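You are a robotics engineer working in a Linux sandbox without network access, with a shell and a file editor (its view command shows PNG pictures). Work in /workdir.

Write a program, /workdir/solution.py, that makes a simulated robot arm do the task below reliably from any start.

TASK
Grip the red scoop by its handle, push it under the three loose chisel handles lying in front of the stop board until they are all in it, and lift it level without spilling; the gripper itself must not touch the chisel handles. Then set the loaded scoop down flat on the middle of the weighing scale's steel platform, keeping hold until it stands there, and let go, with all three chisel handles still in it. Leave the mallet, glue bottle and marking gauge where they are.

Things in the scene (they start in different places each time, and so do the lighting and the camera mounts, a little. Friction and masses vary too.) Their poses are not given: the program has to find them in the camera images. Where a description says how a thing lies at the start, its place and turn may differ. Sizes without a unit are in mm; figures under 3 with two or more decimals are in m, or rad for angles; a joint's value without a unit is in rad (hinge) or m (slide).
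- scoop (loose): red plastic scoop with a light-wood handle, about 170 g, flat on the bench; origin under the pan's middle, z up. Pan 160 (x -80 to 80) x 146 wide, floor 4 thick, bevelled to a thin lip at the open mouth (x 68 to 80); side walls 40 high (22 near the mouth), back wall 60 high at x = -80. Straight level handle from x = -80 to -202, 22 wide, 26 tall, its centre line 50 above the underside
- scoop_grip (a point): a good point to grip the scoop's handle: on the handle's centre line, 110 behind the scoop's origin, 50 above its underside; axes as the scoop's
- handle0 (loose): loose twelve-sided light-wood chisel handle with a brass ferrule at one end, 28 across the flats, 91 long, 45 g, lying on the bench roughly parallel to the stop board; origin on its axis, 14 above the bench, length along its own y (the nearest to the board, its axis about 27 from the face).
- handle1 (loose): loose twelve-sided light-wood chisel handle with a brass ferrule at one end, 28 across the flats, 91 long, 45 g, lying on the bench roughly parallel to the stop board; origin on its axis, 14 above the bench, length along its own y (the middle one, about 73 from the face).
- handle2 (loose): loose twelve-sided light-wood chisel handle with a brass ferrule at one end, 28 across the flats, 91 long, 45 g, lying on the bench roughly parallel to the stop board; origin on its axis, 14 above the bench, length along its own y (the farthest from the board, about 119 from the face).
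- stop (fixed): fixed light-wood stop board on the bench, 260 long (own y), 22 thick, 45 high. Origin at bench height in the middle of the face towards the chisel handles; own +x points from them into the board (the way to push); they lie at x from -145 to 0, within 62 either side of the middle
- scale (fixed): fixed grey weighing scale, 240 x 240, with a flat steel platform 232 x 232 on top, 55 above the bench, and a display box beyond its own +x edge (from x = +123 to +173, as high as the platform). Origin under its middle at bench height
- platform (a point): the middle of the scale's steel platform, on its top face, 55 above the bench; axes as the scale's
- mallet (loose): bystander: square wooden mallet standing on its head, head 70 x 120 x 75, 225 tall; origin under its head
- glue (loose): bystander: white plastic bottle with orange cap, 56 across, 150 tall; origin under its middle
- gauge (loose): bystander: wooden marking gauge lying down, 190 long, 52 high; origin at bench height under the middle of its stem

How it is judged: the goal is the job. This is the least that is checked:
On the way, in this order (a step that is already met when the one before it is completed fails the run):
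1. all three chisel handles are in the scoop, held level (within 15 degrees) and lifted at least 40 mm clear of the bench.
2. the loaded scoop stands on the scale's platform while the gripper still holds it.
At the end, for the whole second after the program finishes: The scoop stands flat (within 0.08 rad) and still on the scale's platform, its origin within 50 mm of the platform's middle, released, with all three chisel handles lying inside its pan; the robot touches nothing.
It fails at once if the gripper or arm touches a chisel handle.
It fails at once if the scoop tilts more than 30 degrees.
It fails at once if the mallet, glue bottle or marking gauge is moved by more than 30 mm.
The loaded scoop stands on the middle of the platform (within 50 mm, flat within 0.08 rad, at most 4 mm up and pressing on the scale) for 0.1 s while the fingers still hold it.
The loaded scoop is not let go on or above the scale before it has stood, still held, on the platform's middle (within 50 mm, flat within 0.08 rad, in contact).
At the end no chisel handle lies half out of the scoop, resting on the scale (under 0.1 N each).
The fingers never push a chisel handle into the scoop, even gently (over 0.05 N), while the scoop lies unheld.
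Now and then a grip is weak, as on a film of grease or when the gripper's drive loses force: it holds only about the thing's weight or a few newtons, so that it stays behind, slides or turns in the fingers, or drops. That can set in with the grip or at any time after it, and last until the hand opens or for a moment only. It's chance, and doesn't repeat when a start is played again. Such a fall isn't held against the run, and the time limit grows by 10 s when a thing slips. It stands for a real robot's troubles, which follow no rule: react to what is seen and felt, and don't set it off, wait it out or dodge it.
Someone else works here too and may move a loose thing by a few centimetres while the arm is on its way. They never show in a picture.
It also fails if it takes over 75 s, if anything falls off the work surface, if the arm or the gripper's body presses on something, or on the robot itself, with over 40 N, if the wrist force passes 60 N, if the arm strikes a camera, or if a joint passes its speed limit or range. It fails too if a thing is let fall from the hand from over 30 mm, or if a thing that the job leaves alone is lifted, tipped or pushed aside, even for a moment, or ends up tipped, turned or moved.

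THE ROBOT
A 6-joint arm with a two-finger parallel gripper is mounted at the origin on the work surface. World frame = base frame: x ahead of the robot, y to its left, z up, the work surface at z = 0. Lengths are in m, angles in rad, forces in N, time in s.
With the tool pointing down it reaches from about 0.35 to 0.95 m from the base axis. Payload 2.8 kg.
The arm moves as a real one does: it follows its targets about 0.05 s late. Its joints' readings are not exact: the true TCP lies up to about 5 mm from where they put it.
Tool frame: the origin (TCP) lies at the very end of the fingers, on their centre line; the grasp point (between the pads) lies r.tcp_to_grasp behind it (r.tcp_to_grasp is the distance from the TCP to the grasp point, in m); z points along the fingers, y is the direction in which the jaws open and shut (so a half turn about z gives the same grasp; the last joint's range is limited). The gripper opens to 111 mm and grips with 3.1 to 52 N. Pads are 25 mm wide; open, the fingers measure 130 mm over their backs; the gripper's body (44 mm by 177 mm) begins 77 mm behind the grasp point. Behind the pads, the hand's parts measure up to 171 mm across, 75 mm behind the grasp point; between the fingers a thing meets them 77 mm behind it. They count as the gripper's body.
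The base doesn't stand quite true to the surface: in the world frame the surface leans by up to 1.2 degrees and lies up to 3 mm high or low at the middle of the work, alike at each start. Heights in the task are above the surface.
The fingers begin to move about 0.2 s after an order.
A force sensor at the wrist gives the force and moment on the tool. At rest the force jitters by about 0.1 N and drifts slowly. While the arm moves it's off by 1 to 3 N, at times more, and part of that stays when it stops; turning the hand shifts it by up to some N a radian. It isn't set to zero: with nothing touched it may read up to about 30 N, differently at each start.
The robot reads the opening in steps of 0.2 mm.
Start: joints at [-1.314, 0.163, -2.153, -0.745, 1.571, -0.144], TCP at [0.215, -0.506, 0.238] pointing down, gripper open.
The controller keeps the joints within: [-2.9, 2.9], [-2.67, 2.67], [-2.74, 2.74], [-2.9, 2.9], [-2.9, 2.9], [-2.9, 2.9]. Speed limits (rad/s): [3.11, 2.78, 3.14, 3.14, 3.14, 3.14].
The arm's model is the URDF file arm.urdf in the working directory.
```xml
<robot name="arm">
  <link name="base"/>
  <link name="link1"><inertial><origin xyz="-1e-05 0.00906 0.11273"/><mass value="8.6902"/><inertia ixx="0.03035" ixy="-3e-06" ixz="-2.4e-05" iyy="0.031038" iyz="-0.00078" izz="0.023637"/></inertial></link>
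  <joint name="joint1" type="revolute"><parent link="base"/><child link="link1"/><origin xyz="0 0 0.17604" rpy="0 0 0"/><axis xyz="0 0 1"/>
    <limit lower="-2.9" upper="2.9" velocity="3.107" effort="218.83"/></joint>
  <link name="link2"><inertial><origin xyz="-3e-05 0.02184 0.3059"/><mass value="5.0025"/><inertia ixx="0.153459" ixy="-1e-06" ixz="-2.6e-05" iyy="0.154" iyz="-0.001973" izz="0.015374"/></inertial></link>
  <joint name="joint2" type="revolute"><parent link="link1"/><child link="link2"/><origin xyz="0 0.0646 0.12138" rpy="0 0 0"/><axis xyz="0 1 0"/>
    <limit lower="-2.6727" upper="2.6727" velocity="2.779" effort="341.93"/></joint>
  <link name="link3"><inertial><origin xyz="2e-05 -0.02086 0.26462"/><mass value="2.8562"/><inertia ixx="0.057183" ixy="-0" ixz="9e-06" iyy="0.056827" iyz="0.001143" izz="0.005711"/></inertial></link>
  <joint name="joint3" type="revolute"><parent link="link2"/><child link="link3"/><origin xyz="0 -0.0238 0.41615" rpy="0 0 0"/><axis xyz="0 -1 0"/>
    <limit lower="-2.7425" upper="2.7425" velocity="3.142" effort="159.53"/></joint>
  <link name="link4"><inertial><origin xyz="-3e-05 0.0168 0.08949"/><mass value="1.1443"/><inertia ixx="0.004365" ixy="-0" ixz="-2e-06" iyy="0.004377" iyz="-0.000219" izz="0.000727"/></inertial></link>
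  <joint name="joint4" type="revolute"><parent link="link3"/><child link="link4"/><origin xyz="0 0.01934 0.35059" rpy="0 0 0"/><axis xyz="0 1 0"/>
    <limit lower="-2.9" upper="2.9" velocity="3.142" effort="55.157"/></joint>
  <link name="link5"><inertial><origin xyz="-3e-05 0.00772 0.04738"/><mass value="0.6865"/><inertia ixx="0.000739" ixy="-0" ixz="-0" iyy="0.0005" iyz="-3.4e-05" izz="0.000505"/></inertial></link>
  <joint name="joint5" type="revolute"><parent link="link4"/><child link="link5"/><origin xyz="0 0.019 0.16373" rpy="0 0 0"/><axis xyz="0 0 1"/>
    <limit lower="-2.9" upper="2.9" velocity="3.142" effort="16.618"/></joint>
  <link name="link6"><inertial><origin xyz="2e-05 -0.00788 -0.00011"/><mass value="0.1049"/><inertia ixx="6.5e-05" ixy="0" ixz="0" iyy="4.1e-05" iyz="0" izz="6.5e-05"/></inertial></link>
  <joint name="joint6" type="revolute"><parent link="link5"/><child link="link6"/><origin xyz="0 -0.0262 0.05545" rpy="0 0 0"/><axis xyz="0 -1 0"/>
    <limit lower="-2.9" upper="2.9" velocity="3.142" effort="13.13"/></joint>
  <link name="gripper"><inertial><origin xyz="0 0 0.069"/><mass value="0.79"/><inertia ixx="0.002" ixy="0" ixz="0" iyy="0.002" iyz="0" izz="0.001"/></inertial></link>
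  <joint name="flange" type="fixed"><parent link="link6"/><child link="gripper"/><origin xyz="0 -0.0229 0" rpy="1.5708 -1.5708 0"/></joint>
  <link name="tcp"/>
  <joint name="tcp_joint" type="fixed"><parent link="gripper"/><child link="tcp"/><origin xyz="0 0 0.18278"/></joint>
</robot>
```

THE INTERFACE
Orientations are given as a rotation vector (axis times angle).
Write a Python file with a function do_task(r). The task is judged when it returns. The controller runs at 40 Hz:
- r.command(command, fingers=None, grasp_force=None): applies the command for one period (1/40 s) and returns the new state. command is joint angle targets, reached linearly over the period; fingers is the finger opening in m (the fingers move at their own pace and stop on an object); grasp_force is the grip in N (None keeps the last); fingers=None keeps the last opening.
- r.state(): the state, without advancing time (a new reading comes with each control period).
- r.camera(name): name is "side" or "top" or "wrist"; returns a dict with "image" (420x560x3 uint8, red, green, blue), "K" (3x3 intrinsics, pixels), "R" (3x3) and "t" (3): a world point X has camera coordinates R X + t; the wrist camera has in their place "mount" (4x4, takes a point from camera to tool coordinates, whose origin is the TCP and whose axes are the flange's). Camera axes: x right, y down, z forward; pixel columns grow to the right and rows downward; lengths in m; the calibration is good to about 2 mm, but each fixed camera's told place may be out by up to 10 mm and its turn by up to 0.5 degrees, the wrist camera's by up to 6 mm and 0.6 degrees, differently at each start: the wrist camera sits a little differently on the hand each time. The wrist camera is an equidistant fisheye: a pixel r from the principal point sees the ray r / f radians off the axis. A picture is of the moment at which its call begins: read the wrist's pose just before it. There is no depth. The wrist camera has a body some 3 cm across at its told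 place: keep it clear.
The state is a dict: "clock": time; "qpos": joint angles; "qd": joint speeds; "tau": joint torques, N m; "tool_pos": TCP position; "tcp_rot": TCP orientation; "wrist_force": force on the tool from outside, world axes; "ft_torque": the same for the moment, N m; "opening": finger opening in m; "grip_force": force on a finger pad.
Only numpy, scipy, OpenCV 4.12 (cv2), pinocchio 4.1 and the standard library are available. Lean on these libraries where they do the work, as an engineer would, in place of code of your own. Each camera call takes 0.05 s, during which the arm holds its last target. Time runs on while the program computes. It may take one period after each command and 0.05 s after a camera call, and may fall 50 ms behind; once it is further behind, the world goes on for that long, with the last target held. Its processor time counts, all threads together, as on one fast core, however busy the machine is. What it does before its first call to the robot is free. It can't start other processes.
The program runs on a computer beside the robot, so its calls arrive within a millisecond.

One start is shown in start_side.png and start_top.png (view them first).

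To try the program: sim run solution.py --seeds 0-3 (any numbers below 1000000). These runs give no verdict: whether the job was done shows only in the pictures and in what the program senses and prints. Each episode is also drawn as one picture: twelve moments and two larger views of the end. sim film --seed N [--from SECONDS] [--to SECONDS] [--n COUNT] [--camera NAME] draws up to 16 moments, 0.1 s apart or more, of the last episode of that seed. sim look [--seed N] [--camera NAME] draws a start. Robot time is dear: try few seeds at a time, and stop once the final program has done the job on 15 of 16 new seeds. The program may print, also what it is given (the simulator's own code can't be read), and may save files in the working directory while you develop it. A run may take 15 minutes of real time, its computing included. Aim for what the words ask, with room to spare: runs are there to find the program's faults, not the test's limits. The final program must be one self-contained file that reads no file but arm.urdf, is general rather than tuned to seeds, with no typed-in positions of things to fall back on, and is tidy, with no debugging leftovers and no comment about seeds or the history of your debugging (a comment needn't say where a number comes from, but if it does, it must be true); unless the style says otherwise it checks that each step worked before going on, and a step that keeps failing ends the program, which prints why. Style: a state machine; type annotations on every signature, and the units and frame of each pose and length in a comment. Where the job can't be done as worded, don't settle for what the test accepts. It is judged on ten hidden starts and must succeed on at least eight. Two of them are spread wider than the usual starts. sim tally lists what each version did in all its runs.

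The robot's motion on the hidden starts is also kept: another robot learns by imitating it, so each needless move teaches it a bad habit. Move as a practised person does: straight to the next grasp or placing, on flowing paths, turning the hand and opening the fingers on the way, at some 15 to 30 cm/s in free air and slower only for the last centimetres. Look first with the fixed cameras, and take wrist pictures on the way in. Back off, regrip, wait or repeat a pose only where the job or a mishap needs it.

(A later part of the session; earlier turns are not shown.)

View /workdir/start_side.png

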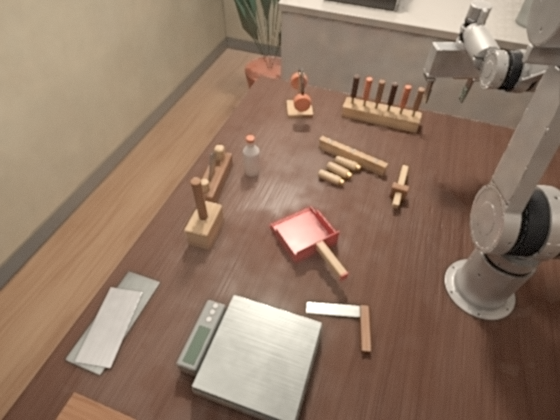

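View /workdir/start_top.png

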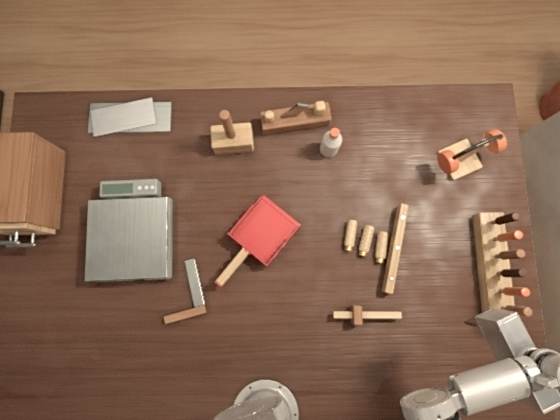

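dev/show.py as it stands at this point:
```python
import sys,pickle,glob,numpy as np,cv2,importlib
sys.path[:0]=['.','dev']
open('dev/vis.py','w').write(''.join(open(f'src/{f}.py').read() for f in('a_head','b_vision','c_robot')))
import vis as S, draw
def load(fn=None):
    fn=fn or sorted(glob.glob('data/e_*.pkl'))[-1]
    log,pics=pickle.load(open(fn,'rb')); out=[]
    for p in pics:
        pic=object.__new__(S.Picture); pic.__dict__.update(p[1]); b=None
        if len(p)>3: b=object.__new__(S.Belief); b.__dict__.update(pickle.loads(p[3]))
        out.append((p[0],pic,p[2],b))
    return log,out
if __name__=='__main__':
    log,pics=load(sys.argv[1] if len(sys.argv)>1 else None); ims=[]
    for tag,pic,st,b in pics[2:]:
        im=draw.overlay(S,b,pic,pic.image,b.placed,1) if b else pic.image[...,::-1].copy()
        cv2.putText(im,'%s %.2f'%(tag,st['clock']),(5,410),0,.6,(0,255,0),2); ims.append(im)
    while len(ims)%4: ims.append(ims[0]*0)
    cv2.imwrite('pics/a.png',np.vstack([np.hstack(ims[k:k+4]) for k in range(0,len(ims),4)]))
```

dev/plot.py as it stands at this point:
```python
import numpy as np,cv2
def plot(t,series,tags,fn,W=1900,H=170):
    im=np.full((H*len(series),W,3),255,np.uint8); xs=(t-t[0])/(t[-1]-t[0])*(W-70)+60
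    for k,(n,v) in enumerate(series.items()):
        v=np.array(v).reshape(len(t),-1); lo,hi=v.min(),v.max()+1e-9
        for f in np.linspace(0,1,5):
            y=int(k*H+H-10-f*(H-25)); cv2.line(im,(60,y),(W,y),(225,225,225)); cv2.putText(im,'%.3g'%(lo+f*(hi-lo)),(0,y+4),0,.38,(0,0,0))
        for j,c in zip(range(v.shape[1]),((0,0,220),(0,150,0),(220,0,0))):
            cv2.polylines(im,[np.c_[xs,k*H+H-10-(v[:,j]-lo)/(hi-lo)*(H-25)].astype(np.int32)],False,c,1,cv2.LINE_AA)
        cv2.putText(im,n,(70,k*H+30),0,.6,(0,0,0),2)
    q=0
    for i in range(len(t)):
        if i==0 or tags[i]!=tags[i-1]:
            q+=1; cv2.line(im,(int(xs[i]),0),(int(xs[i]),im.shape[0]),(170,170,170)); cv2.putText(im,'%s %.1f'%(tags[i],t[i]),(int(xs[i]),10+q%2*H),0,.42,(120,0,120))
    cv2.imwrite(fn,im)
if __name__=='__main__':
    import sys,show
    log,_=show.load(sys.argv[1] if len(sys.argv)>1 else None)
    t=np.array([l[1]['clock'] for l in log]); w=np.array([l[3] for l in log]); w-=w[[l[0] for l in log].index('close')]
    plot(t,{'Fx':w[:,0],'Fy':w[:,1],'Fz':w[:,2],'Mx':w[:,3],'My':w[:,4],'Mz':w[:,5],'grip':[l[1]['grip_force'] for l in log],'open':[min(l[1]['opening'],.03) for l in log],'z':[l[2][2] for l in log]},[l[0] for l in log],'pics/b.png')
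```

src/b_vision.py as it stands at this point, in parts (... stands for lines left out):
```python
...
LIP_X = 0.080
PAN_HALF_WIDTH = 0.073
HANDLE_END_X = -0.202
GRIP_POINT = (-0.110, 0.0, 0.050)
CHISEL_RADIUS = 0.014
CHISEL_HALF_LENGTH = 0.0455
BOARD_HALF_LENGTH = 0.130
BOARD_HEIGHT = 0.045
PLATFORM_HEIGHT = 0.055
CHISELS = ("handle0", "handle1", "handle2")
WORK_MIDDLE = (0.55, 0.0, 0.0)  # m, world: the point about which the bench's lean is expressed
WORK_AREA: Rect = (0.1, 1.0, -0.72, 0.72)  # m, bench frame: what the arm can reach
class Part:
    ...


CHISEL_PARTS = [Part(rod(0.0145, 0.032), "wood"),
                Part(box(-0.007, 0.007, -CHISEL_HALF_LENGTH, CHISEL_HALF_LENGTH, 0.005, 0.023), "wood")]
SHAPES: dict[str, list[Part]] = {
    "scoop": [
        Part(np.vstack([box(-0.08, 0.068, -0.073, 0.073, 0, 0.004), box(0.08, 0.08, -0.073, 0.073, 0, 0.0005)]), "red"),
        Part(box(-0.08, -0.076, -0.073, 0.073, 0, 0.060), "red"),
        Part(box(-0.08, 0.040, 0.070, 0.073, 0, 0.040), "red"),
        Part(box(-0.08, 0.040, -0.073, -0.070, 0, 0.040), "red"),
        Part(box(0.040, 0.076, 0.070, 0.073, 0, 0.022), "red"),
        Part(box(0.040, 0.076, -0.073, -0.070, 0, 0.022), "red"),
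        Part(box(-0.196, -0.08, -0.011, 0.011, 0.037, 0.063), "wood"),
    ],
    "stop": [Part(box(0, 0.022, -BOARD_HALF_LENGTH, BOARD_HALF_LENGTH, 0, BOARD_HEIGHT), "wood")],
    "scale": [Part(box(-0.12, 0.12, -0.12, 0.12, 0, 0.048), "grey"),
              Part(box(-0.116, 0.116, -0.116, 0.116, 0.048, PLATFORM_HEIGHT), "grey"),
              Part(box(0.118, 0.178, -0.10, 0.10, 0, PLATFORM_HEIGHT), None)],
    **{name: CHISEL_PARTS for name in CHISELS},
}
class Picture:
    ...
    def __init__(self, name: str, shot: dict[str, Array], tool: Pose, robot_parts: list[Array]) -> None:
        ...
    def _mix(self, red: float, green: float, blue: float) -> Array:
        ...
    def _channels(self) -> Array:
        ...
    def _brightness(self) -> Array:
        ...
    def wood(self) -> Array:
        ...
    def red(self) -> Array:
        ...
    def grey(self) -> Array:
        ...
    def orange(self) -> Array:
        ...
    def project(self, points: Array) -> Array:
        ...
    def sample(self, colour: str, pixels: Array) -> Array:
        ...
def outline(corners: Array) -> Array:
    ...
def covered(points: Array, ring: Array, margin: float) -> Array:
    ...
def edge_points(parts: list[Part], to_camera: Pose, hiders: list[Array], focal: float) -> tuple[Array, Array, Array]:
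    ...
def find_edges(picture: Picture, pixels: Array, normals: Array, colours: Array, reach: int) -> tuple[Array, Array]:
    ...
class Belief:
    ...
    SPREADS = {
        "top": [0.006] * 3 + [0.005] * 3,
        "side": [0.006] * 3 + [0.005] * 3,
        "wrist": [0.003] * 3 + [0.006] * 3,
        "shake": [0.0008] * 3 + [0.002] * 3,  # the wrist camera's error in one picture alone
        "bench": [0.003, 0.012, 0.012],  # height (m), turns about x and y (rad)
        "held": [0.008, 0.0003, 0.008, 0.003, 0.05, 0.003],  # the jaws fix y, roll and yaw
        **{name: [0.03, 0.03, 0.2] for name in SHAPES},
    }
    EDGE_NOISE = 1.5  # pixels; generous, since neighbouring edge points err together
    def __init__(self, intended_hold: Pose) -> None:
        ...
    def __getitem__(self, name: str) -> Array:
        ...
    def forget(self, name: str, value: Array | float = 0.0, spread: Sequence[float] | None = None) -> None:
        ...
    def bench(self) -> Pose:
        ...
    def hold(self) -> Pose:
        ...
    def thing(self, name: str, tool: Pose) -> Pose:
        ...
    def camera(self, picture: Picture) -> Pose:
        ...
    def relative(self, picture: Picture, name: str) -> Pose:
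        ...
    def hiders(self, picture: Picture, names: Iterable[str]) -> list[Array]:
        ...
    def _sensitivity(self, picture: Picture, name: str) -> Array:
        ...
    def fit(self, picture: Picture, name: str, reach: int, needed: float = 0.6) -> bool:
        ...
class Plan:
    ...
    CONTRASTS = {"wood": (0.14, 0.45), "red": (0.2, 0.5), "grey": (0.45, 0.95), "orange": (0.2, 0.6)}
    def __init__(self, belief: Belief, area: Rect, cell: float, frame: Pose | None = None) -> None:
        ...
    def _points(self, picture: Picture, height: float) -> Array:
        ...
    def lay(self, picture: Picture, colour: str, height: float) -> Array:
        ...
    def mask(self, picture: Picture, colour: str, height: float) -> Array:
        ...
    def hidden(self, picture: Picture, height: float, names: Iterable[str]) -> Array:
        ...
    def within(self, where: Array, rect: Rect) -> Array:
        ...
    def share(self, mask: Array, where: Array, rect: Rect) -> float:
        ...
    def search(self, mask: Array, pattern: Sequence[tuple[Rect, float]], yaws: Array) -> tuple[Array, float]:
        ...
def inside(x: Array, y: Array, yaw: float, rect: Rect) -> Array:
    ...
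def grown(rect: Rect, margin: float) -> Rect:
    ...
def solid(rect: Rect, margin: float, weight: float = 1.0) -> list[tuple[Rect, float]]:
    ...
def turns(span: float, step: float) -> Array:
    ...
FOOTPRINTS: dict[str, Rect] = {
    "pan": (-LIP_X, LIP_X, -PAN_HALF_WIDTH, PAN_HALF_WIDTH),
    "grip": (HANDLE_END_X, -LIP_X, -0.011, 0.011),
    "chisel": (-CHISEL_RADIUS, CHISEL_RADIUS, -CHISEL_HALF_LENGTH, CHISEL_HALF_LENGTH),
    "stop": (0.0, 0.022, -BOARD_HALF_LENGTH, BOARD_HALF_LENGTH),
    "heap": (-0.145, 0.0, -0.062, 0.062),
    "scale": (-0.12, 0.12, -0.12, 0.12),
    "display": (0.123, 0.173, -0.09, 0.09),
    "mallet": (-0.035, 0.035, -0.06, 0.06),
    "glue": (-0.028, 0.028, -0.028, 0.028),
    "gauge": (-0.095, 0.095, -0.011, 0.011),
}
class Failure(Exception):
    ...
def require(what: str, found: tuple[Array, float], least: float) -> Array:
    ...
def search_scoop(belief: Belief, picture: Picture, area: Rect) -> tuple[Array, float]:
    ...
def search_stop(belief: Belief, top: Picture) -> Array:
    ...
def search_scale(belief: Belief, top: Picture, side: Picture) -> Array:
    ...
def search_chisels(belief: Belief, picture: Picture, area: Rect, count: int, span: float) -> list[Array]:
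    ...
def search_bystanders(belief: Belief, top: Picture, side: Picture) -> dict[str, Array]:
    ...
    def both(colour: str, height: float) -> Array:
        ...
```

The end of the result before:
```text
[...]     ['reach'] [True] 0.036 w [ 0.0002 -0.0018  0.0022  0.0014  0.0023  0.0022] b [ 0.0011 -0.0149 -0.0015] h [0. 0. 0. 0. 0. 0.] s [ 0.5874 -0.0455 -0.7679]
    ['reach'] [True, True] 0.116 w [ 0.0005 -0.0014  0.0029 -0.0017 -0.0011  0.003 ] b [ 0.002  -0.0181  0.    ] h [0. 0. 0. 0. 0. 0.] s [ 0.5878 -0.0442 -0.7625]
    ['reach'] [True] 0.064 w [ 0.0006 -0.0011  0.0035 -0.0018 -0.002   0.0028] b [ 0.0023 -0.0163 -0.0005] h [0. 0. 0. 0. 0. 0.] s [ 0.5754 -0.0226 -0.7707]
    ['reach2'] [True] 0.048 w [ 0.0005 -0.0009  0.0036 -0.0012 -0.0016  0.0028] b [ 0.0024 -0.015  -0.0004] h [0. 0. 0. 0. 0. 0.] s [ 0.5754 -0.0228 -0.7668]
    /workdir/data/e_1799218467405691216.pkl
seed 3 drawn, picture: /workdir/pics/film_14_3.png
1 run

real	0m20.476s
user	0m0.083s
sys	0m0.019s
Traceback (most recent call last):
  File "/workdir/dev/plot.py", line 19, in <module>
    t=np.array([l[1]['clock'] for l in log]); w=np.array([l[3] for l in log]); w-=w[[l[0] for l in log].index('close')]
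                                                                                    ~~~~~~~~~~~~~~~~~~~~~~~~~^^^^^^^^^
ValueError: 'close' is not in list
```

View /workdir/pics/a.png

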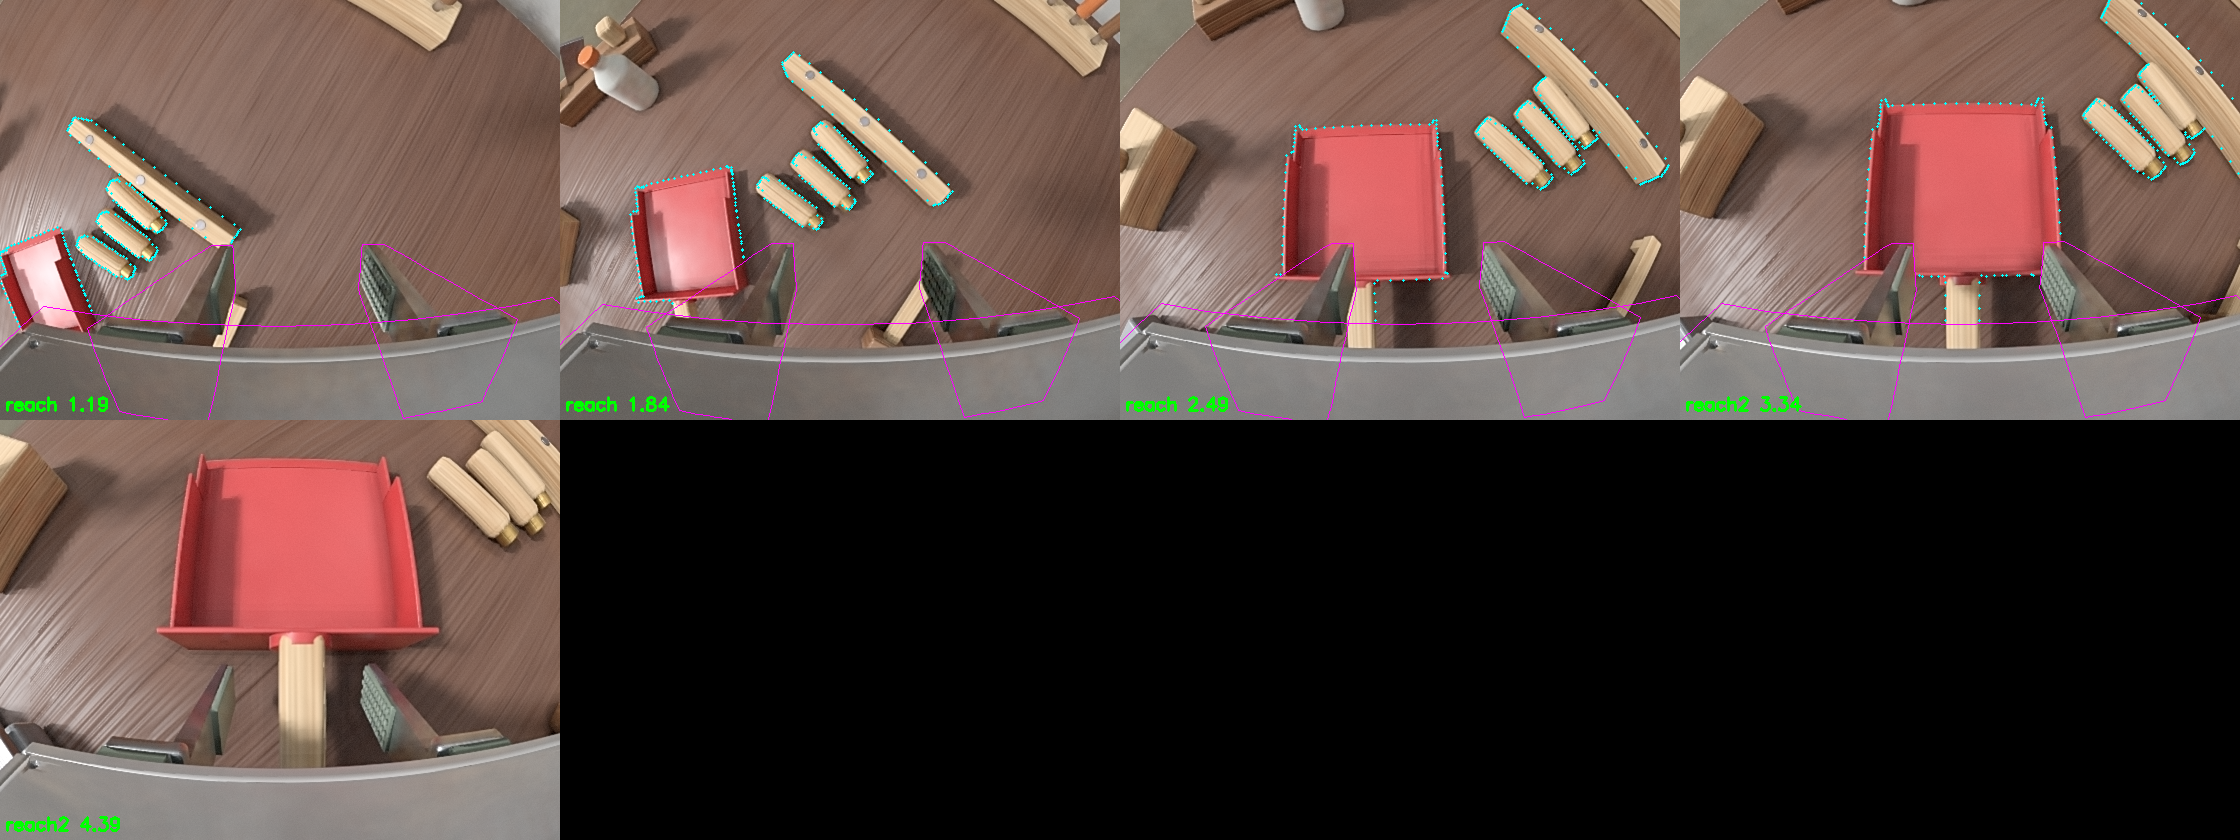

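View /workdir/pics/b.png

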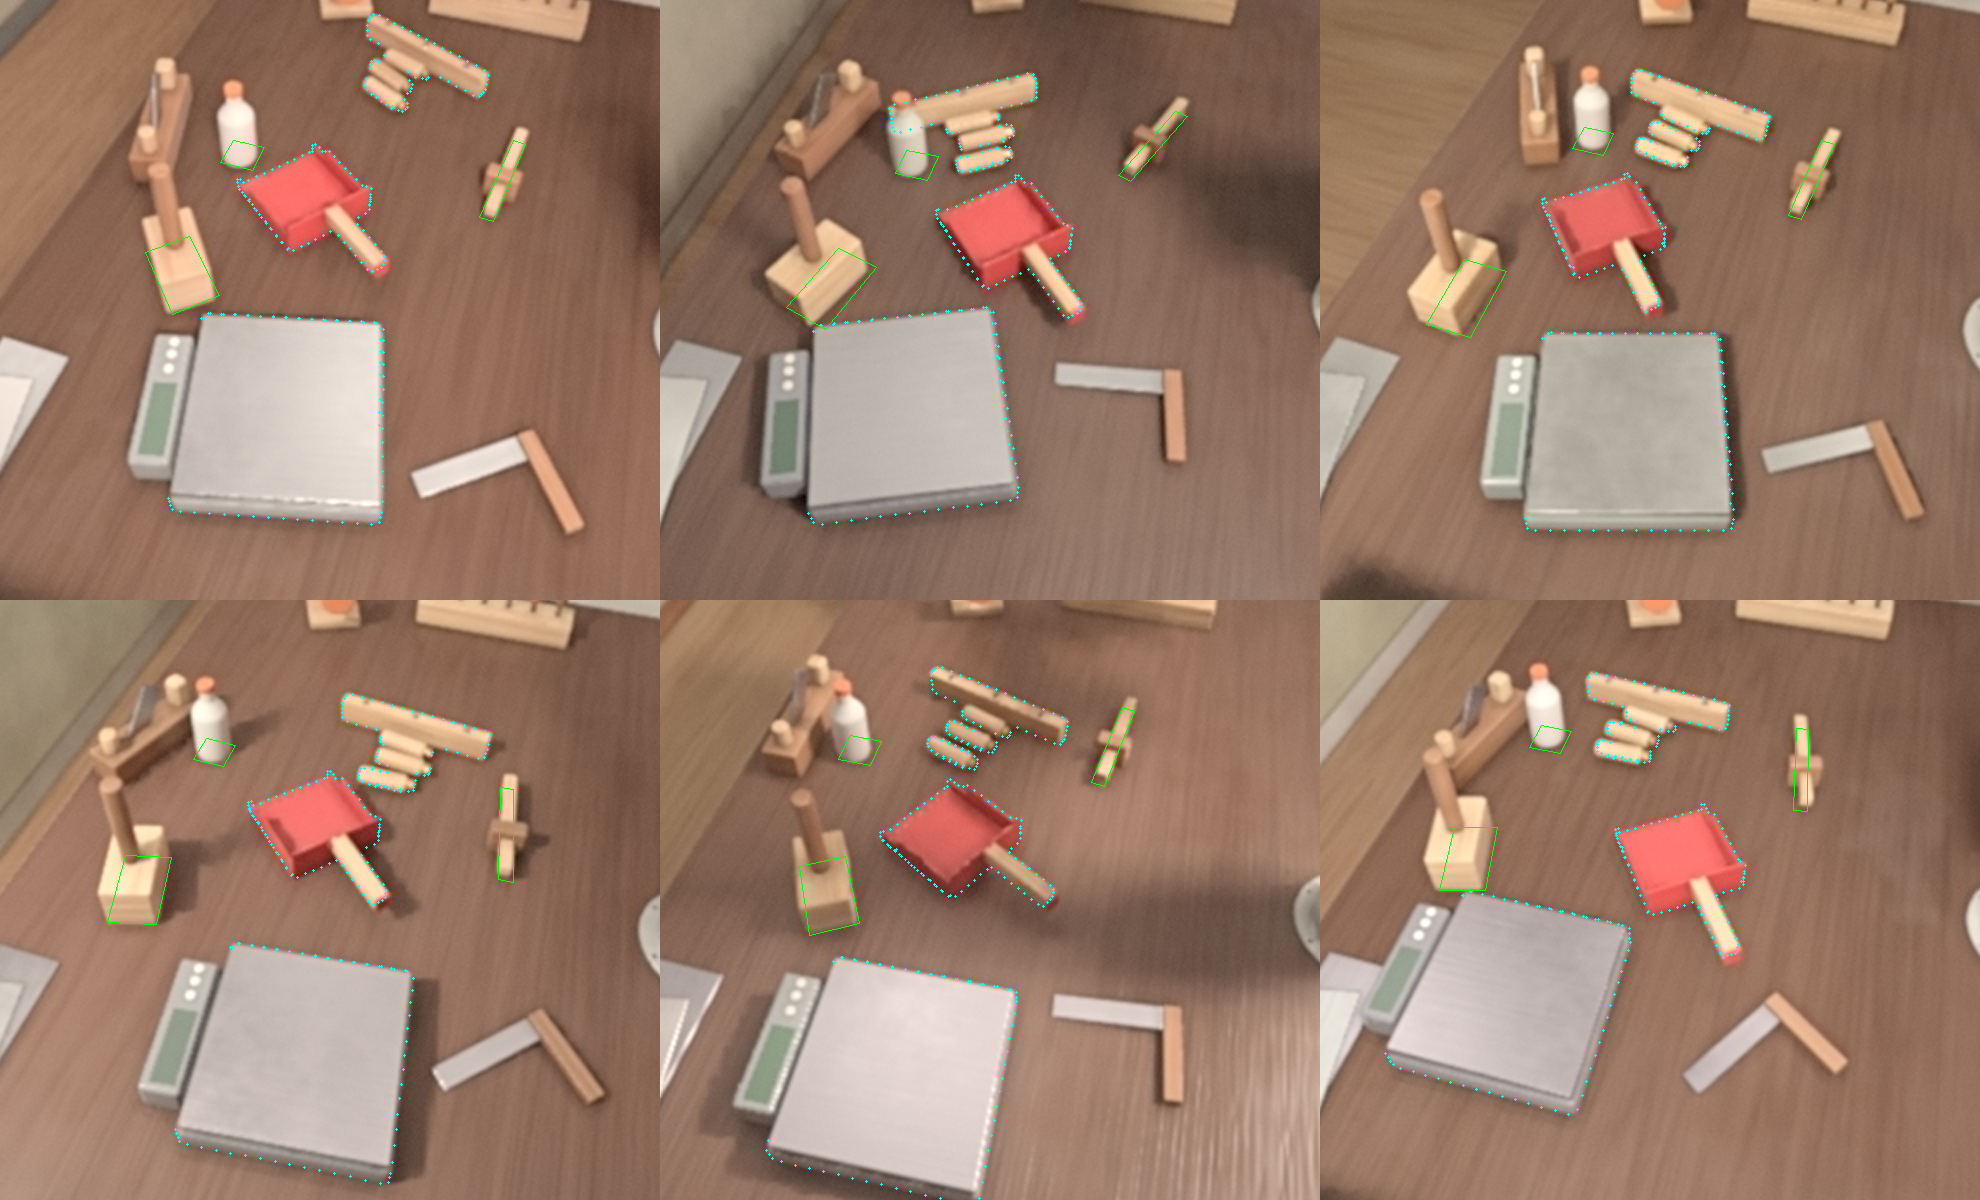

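```bash
cd /workdir; cat > dev/geo.py <<'E'
import show,draw,numpy as np,cv2
S=show.S
log,pics=show.load(); b=pics[-2][3]; pic=pics[-1][1]
print(b.fit(pic,'scoop',6,0.1), b['scoop'],b['shake'],b['wrist'])
k=5
im=draw.overlay(S,b,pic,pic.image,['scoop'],k)
rel=b.relative(pic,'scoop')
for part in S.SHAPES['scoop']:
    for u in pic.project(S.apply(rel,part.corners)): cv2.circle(im,tuple(np.round((u+.5)*k-.5).astype(int).tolist()),3,(0,255,0),-1)
cv2.imwrite('pics/a.png',im[20*k:300*k,140*k:460*k])
E
python dev/geo.py
```

View /workdir/pics/a.png

```text
True [ 0.57567487 -0.02320478 -0.76808376] [ 2.23375027e-05 -5.82606565e-05  2.42600925e-04  5.18616297e-05
 -7.42407772e-05  3.16534441e-04] [ 0.00031412 -0.00081929  0.00341158  0.00046675 -0.00066817  0.00284881]
```

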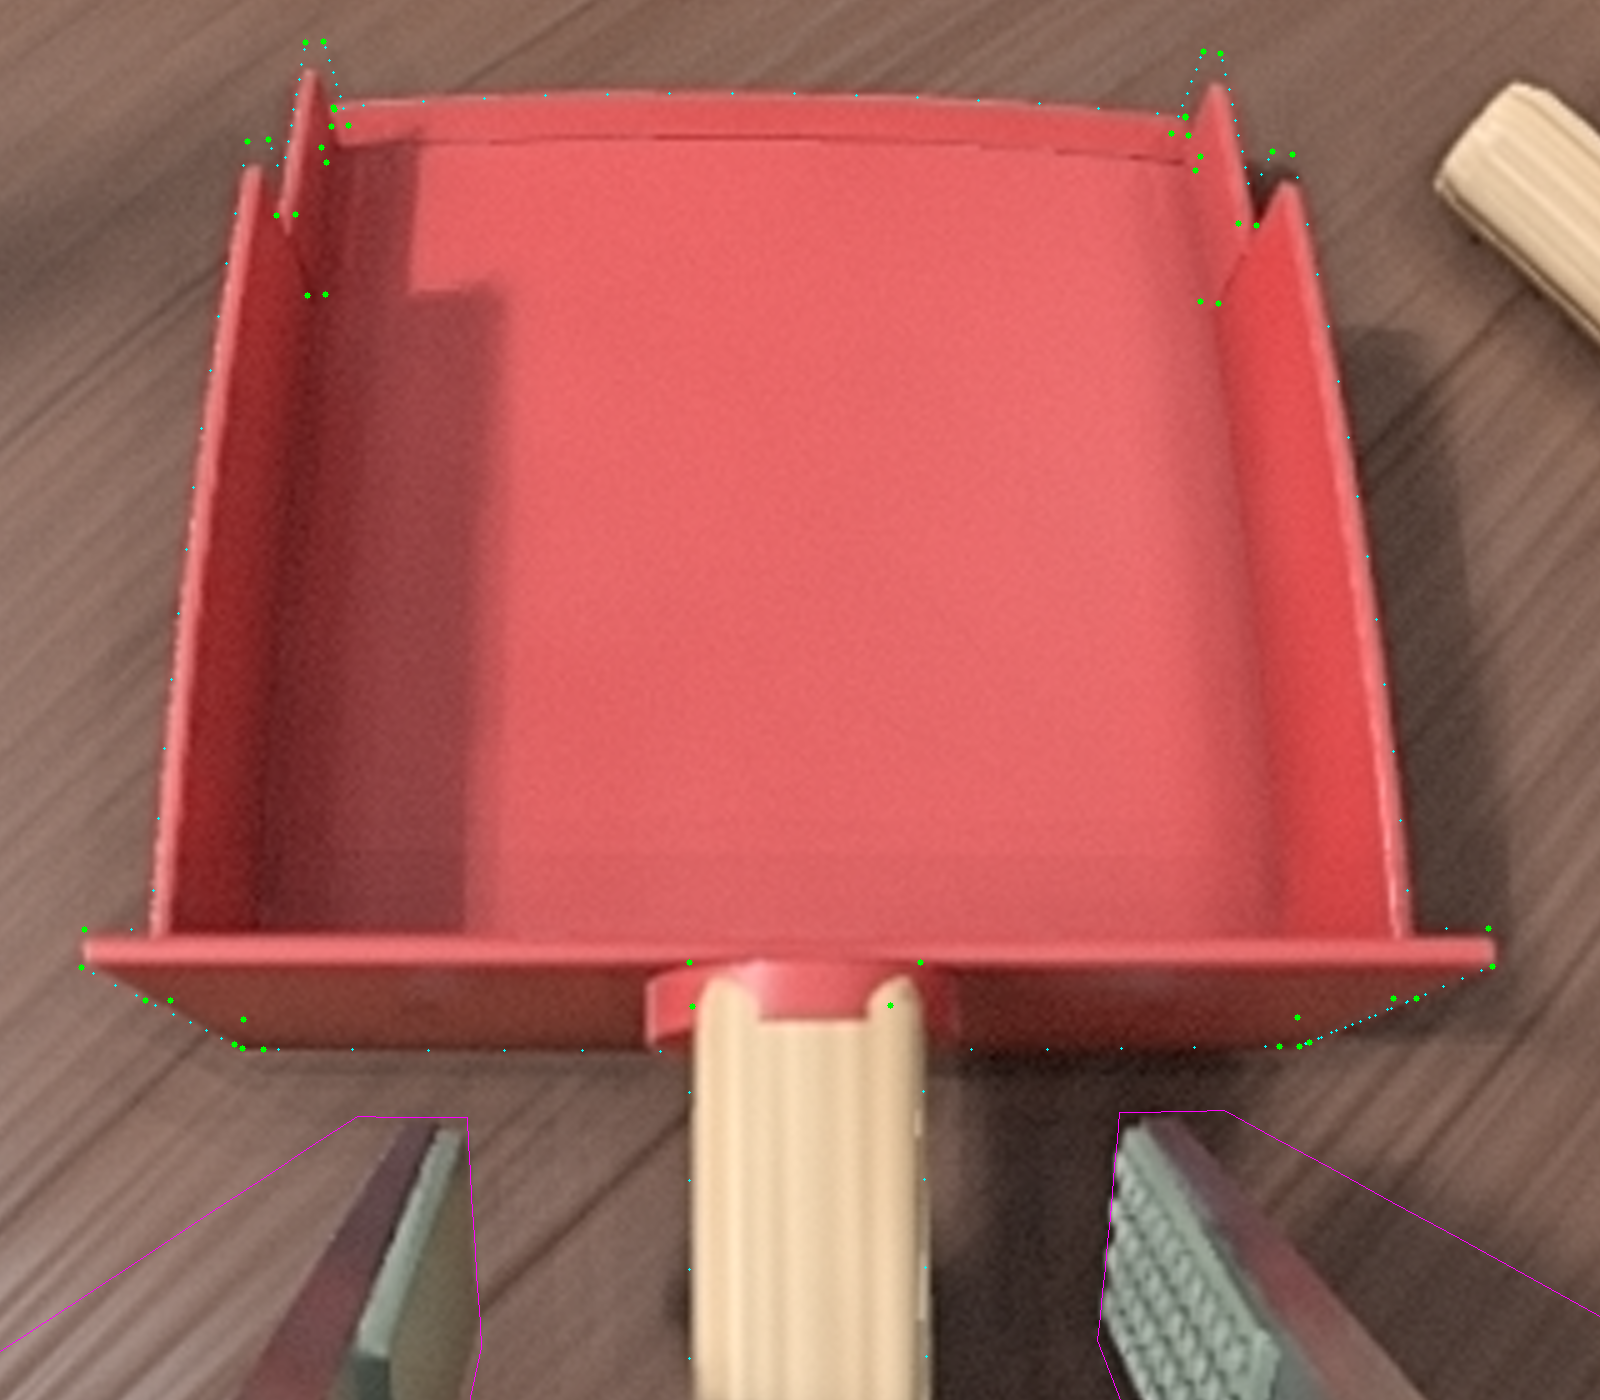

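```bash
cd /workdir; python - <<'E'
p='/workdir/src/b_vision.py'
s=open(p).read()
a=s.index("        Part(box(-0.08, -0.076"); b=s.index("        Part(box(-0.196")
s=s[:a]+'''        Part(box(-0.08, -0.077, -0.073, 0.073, 0, 0.060), "red"),
        Part(box(-0.08, 0.035, 0.070, 0.073, 0, 0.040), "red"),
        Part(box(-0.08, 0.035, -0.073, -0.070, 0, 0.040), "red"),
        Part(box(0.035, 0.071, 0.069, 0.074, 0, 0.022), None),
        Part(box(0.035, 0.071, -0.074, -0.069, 0, 0.022), None),
        Part(box(-0.088, -0.08, -0.017, 0.017, 0.034, 0.064), None),
'''+s[b:]
open(p,'w').write(s)
E
cat src/a_head.py src/b_vision.py src/c_robot.py dev/x_exp.py > exp.py; time sim run exp.py --seeds 3; python dev/show.py; python dev/plot.py
```

View /workdir/pics/a.png

View /workdir/pics/b.png

```text
seed 3: stopped at 4.40 s: the program stopped with an error, or used up its computing time (4.4 s, 0.05 s of it while the program computed)
  peaks (forces smoothed over 0.04 s; joint_speed as a share of its limit): {'wrist_N': 3.01, 'joint_speed': 0.43}; upsets: ['scoop was moved 25 mm at 1.9 s']
  printed:
    Traceback (most recent call last):
      File "/workdir/exp.py", line 732, in do_task
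        A.add(goal(planar(*b['scoop']))-A.goal,0.8); run(); run(.2); see(['scoop'],6)
                                                                     ~~~^^^^^^^^^^^^^
      File "/workdir/exp.py", line 725, in see
        if not b.holding and not ok[-1] and tag[0]=='reach2': raise Failure('lost')
                                                              ^^^^^^^^^^^^^^^^^^^^^
    program.Failure: lost
    [True, True, True, True, True, True, True, True, True] 0.1
    ['reach'] [True] 0.02 w [ 0.0007 -0.0015  0.0015  0.0013  0.0022  0.0017] b [ 0.0005 -0.0148 -0.0015] h [0. 0. 0. 0. 0. 0.] s [ 0.5888 -0.0449 -0.7667]
    ['reach'] [True, True] 0.112 w [ 0.0008 -0.0014  0.003  -0.0007 -0.001   0.0016] b [ 0.0019 -0.018   0.0002] h [0. 0. 0. 0. 0. 0.] s [ 0.5878 -0.0447 -0.7677]
    ['reach'] [True] 0.056 w [ 0.0009 -0.0009  0.0039 -0.0007 -0.0023  0.0013] b [ 0.0023 -0.0155 -0.0001] h [0. 0. 0. 0. 0. 0.] s [ 0.5751 -0.023  -0.768 ]
    ['reach2'] [True] 0.1 w [ 0.0008 -0.0009  0.0039 -0.0004 -0.0016  0.0014] b [ 0.0023 -0.015  -0.0004] h [0. 0. 0. 0. 0. 0.] s [ 0.5753 -0.0231 -0.767 ]
    /workdir/data/e_1799218520218098674.pkl
seed 3 drawn, picture: /workdir/pics/film_15_3.png
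1 run

real	0m18.605s
user	0m0.061s
sys	0m0.012s
Traceback (most recent call last):
  File "/workdir/dev/plot.py", line 19, in <module>
    t=np.array([l[1]['clock'] for l in log]); w=np.array([l[3] for l in log]); w-=w[[l[0] for l in log].index('close')]
                                                                                    ~~~~~~~~~~~~~~~~~~~~~~~~~^^^^^^^^^
ValueError: 'close' is not in list
```

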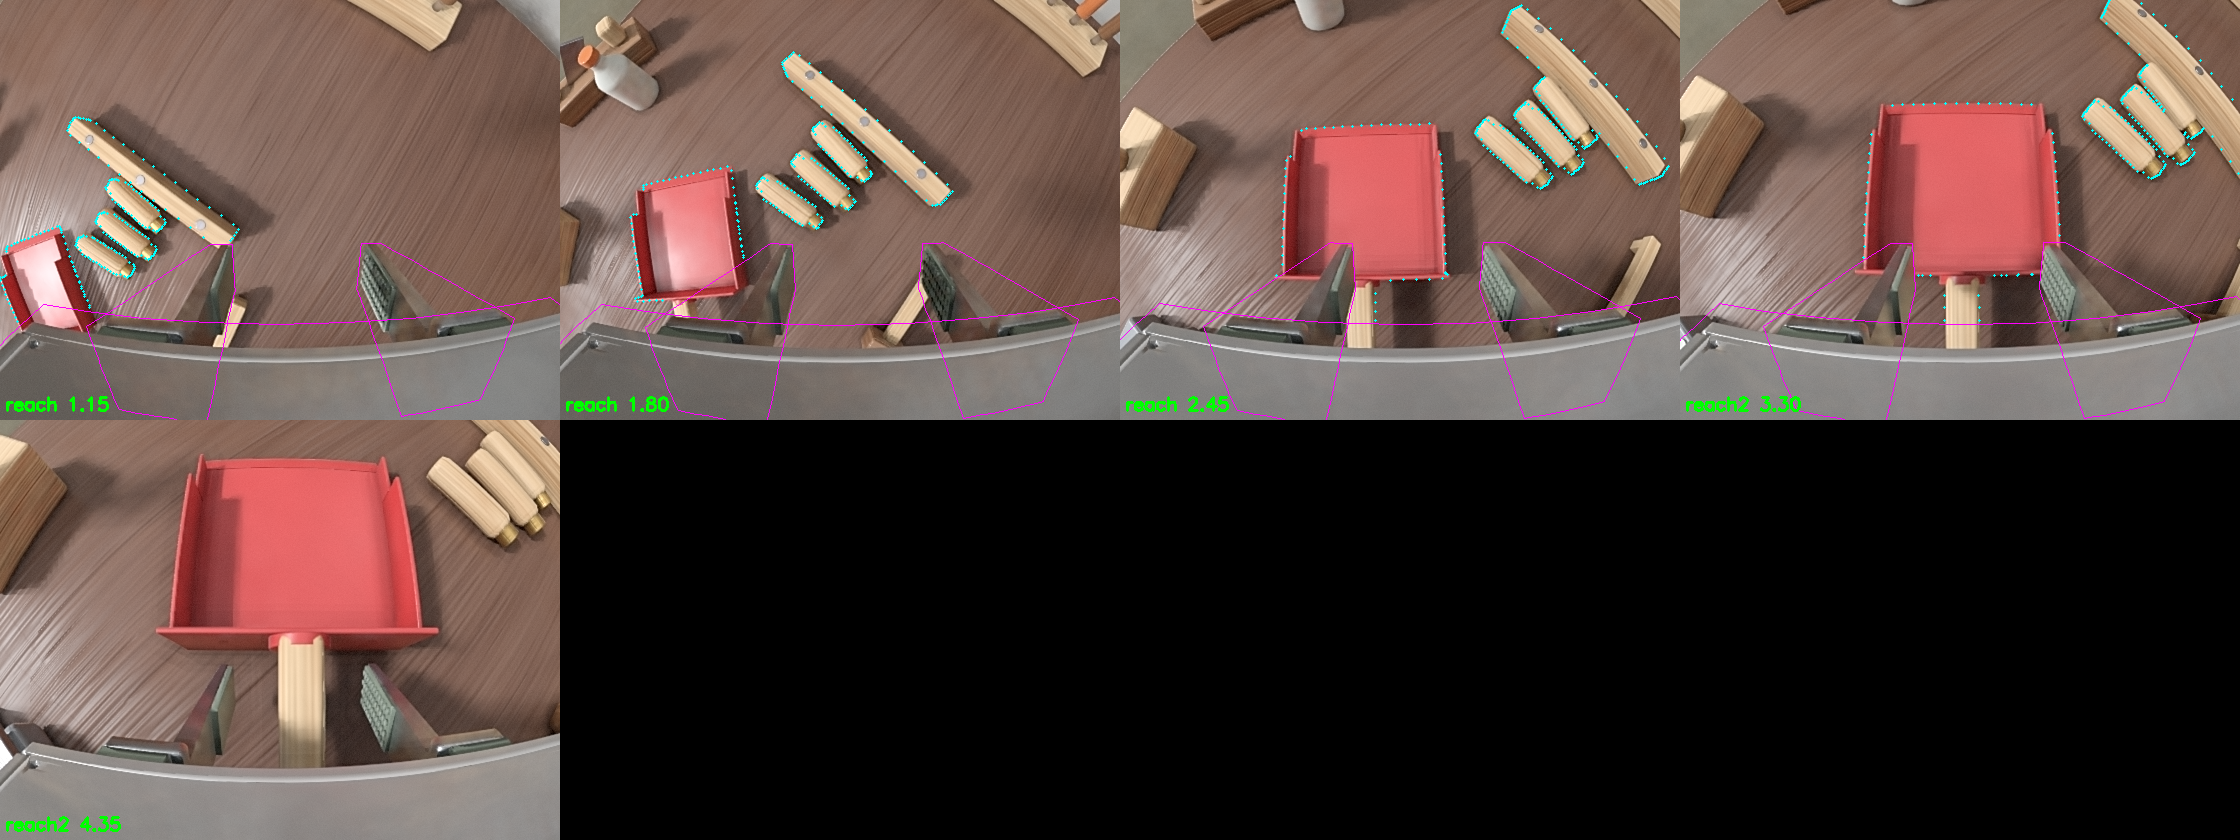

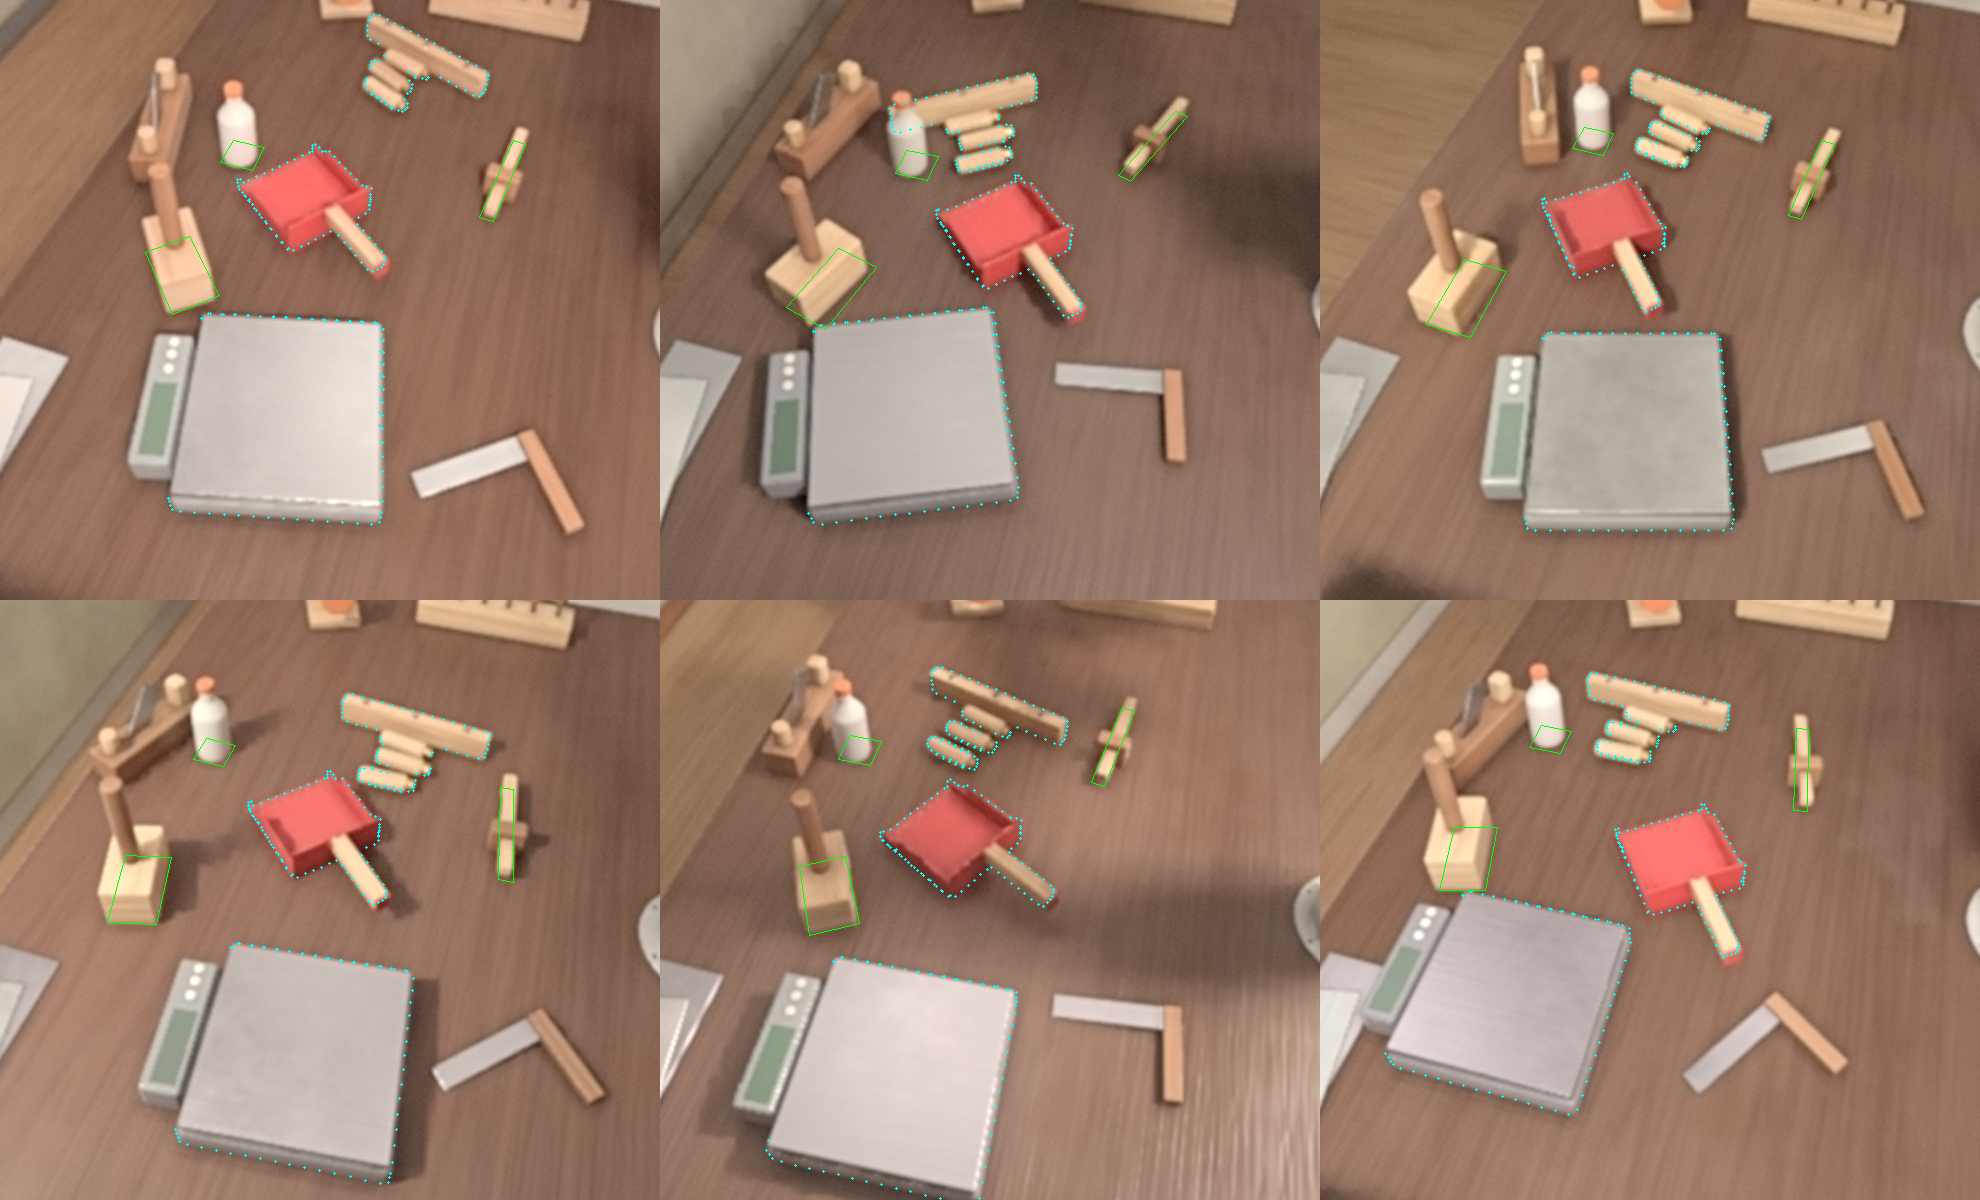

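```bash
cd /workdir; cat > dev/geo.py <<'E'
import show,draw,numpy as np,cv2,copy
S=show.S
np.set_printoptions(precision=1,suppress=True,linewidth=200)
log,pics=show.load(); b0=pics[-2][3]; pic=pics[-1][1]
fe=S.find_edges
def f(*a):
    o=fe(*a); 
    if a[-1] in (35,) or 1: last[:]=[o,a]
    return o
last=[]; S.find_edges=f
for k in (35,6):
    b=copy.deepcopy(b0); b.forget('scoop',b['scoop']); print(b.fit(pic,'scoop',k), b['scoop']*1000); print(last[0][0]); print(last[1][1].round().astype(int).tolist())
E
python dev/geo.py
```

```text
False [ 575.3  -23.1 -767. ]
[ nan  nan -2.3 -2.4 -2.3 -2.4  nan -2.5  nan  nan  nan  nan  nan  nan  nan  nan  nan  nan  nan  nan  nan  nan  nan  nan  nan  nan  nan  nan  nan  nan  4.   nan  nan  1.4 -0.1  nan  nan  nan -2.3
 -2.4 -2.3 -2.4  nan -2.5  nan  nan  nan -0.4  nan  3.4  4.2  nan -1.4  nan  nan  nan  nan  nan  nan  0.   nan  nan  nan  nan -0.  -0.1 -0.1 -0.1 -0.2 -0.1 -0.2 -0.2 -0.3 -0.4 -0.3 -0.1  nan  nan
  nan  nan  nan  3.3  nan  0.2  nan  nan  nan  nan -0.2 -0.5  nan -0.5 -0.4 -0.3 -0.2 -0.3 -0.2 -0.2 -0.1  0.3 -1.   nan  0.8  0.4  nan  1.4  nan  nan  nan  nan]
[[392, 215], [377, 215], [363, 215], [348, 216], [333, 216], [256, 216], [240, 216], [225, 216], [210, 216], [195, 216], [213, 33], [225, 32], [237, 31], [249, 31], [261, 30], [273, 30], [285, 30], [298, 30], [310, 30], [322, 31], [334, 31], [346, 32], [358, 33], [369, 34], [434, 196], [430, 198], [426, 200], [423, 202], [420, 204], [416, 206], [413, 207], [410, 209], [407, 210], [405, 212], [402, 213], [400, 215], [392, 215], [377, 215], [363, 215], [348, 216], [333, 216], [256, 216], [240, 216], [225, 216], [210, 216], [195, 216], [187, 215], [184, 213], [182, 212], [179, 210], [176, 208], [173, 206], [170, 204], [166, 201], [162, 199], [159, 196], [166, 189], [427, 189], [187, 215], [184, 213], [181, 211], [178, 209], [175, 207], [171, 205], [171, 183], [172, 169], [173, 156], [175, 143], [176, 131], [177, 119], [179, 108], [181, 97], [182, 86], [184, 76], [185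, 66], [187, 56], [189, 47], [194, 44], [419, 204], [416, 206], [412, 208], [409, 210], [406, 211], [403, 213], [400, 215], [391, 49], [392, 46], [397, 50], [399, 59], [401, 68], [403, 78], [405, 88], [407, 98], [409, 109], [411, 120], [413, 132], [415, 144], [416, 157], [418, 170], [419, 183], [277, 307], [277, 289], [277, 271], [277, 253], [277, 236], [324, 235], [324, 253], [324, 271], [324, 288], [324, 306]]
True [ 575.6  -23.7 -768.6]
[ 0.1  0.2  0.1 -0.   0.   0.2 -0.   0.2 -0.  -0.1  0.1  0.1 -0.2 -0.1 -0.3 -0.3 -0.3  nan  nan -0.5  nan  nan  nan  nan -0.3 -1.3  nan  nan -0.1  0.3  0.2  0.3 -0.1 -0.2 -0.1 -0.3  0.1  0.2  0.1
 -0.   0.   0.2 -0.   0.2 -0.  -0.1  0.2  0.1 -0.3 -0.2  nan -0.4  nan  nan  nan -1.  -0.1 -0.   0.2 -0.  -0.3 -0.4 -0.2 -0.3  0.1 -0.  -0.1 -0.2  0.   0.1 -0.   0.1  0.1 -0.  -0.1 -0.   0.3 -1.1
 -0.1  0.2  0.1 -0.2 -0.5  0.1 -0.2  nan -0.4  nan -0.9  nan  nan  nan  nan  nan  nan -0.3 -0.3 -0.  -0.1 -0.1  nan -0.   0.4  0.2  0.2  1.   nan  0.4  nan  nan]
[[392, 229], [378, 229], [364, 229], [349, 229], [334, 229], [256, 230], [240, 230], [225, 229], [210, 229], [195, 229], [212, 40], [224, 40], [236, 39], [249, 39], [261, 38], [273, 38], [286, 38], [298, 38], [311, 38], [323, 39], [335, 39], [347, 40], [359, 41], [371, 42], [436, 214], [432, 215], [428, 217], [424, 218], [421, 220], [418, 221], [414, 223], [411, 224], [409, 225], [406, 226], [403, 227], [401, 228], [392, 229], [378, 229], [364, 229], [349, 229], [334, 229], [256, 230], [240, 230], [225, 229], [210, 229], [195, 229], [186, 228], [184, 227], [181, 226], [178, 224], [175, 223], [172, 221], [169, 220], [165, 218], [161, 216], [157, 214], [165, 207], [429, 207], [186, 228], [183, 227], [180, 225], [177, 224], [174, 222], [170, 220], [169, 198], [171, 184], [172, 171], [173, 158], [174, 145], [176, 132], [177, 120], [179, 109], [181, 98], [182, 87], [184, 77], [185, 67], [187, 58], [193, 54], [421, 220], [417, 222], [413, 223], [410, 224], [407, 226], [404, 227], [401, 228], [393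, 60], [394, 57], [400, 60], [402, 69], [404, 79], [406, 89], [408, 100], [410, 111], [412, 122], [413, 134], [415, 146], [417, 159], [418, 172], [420, 185], [421, 198], [277, 309], [277, 291], [277, 273], [277, 255], [277, 238], [324, 238], [324, 255], [324, 273], [324, 291], [324, 308]]
```

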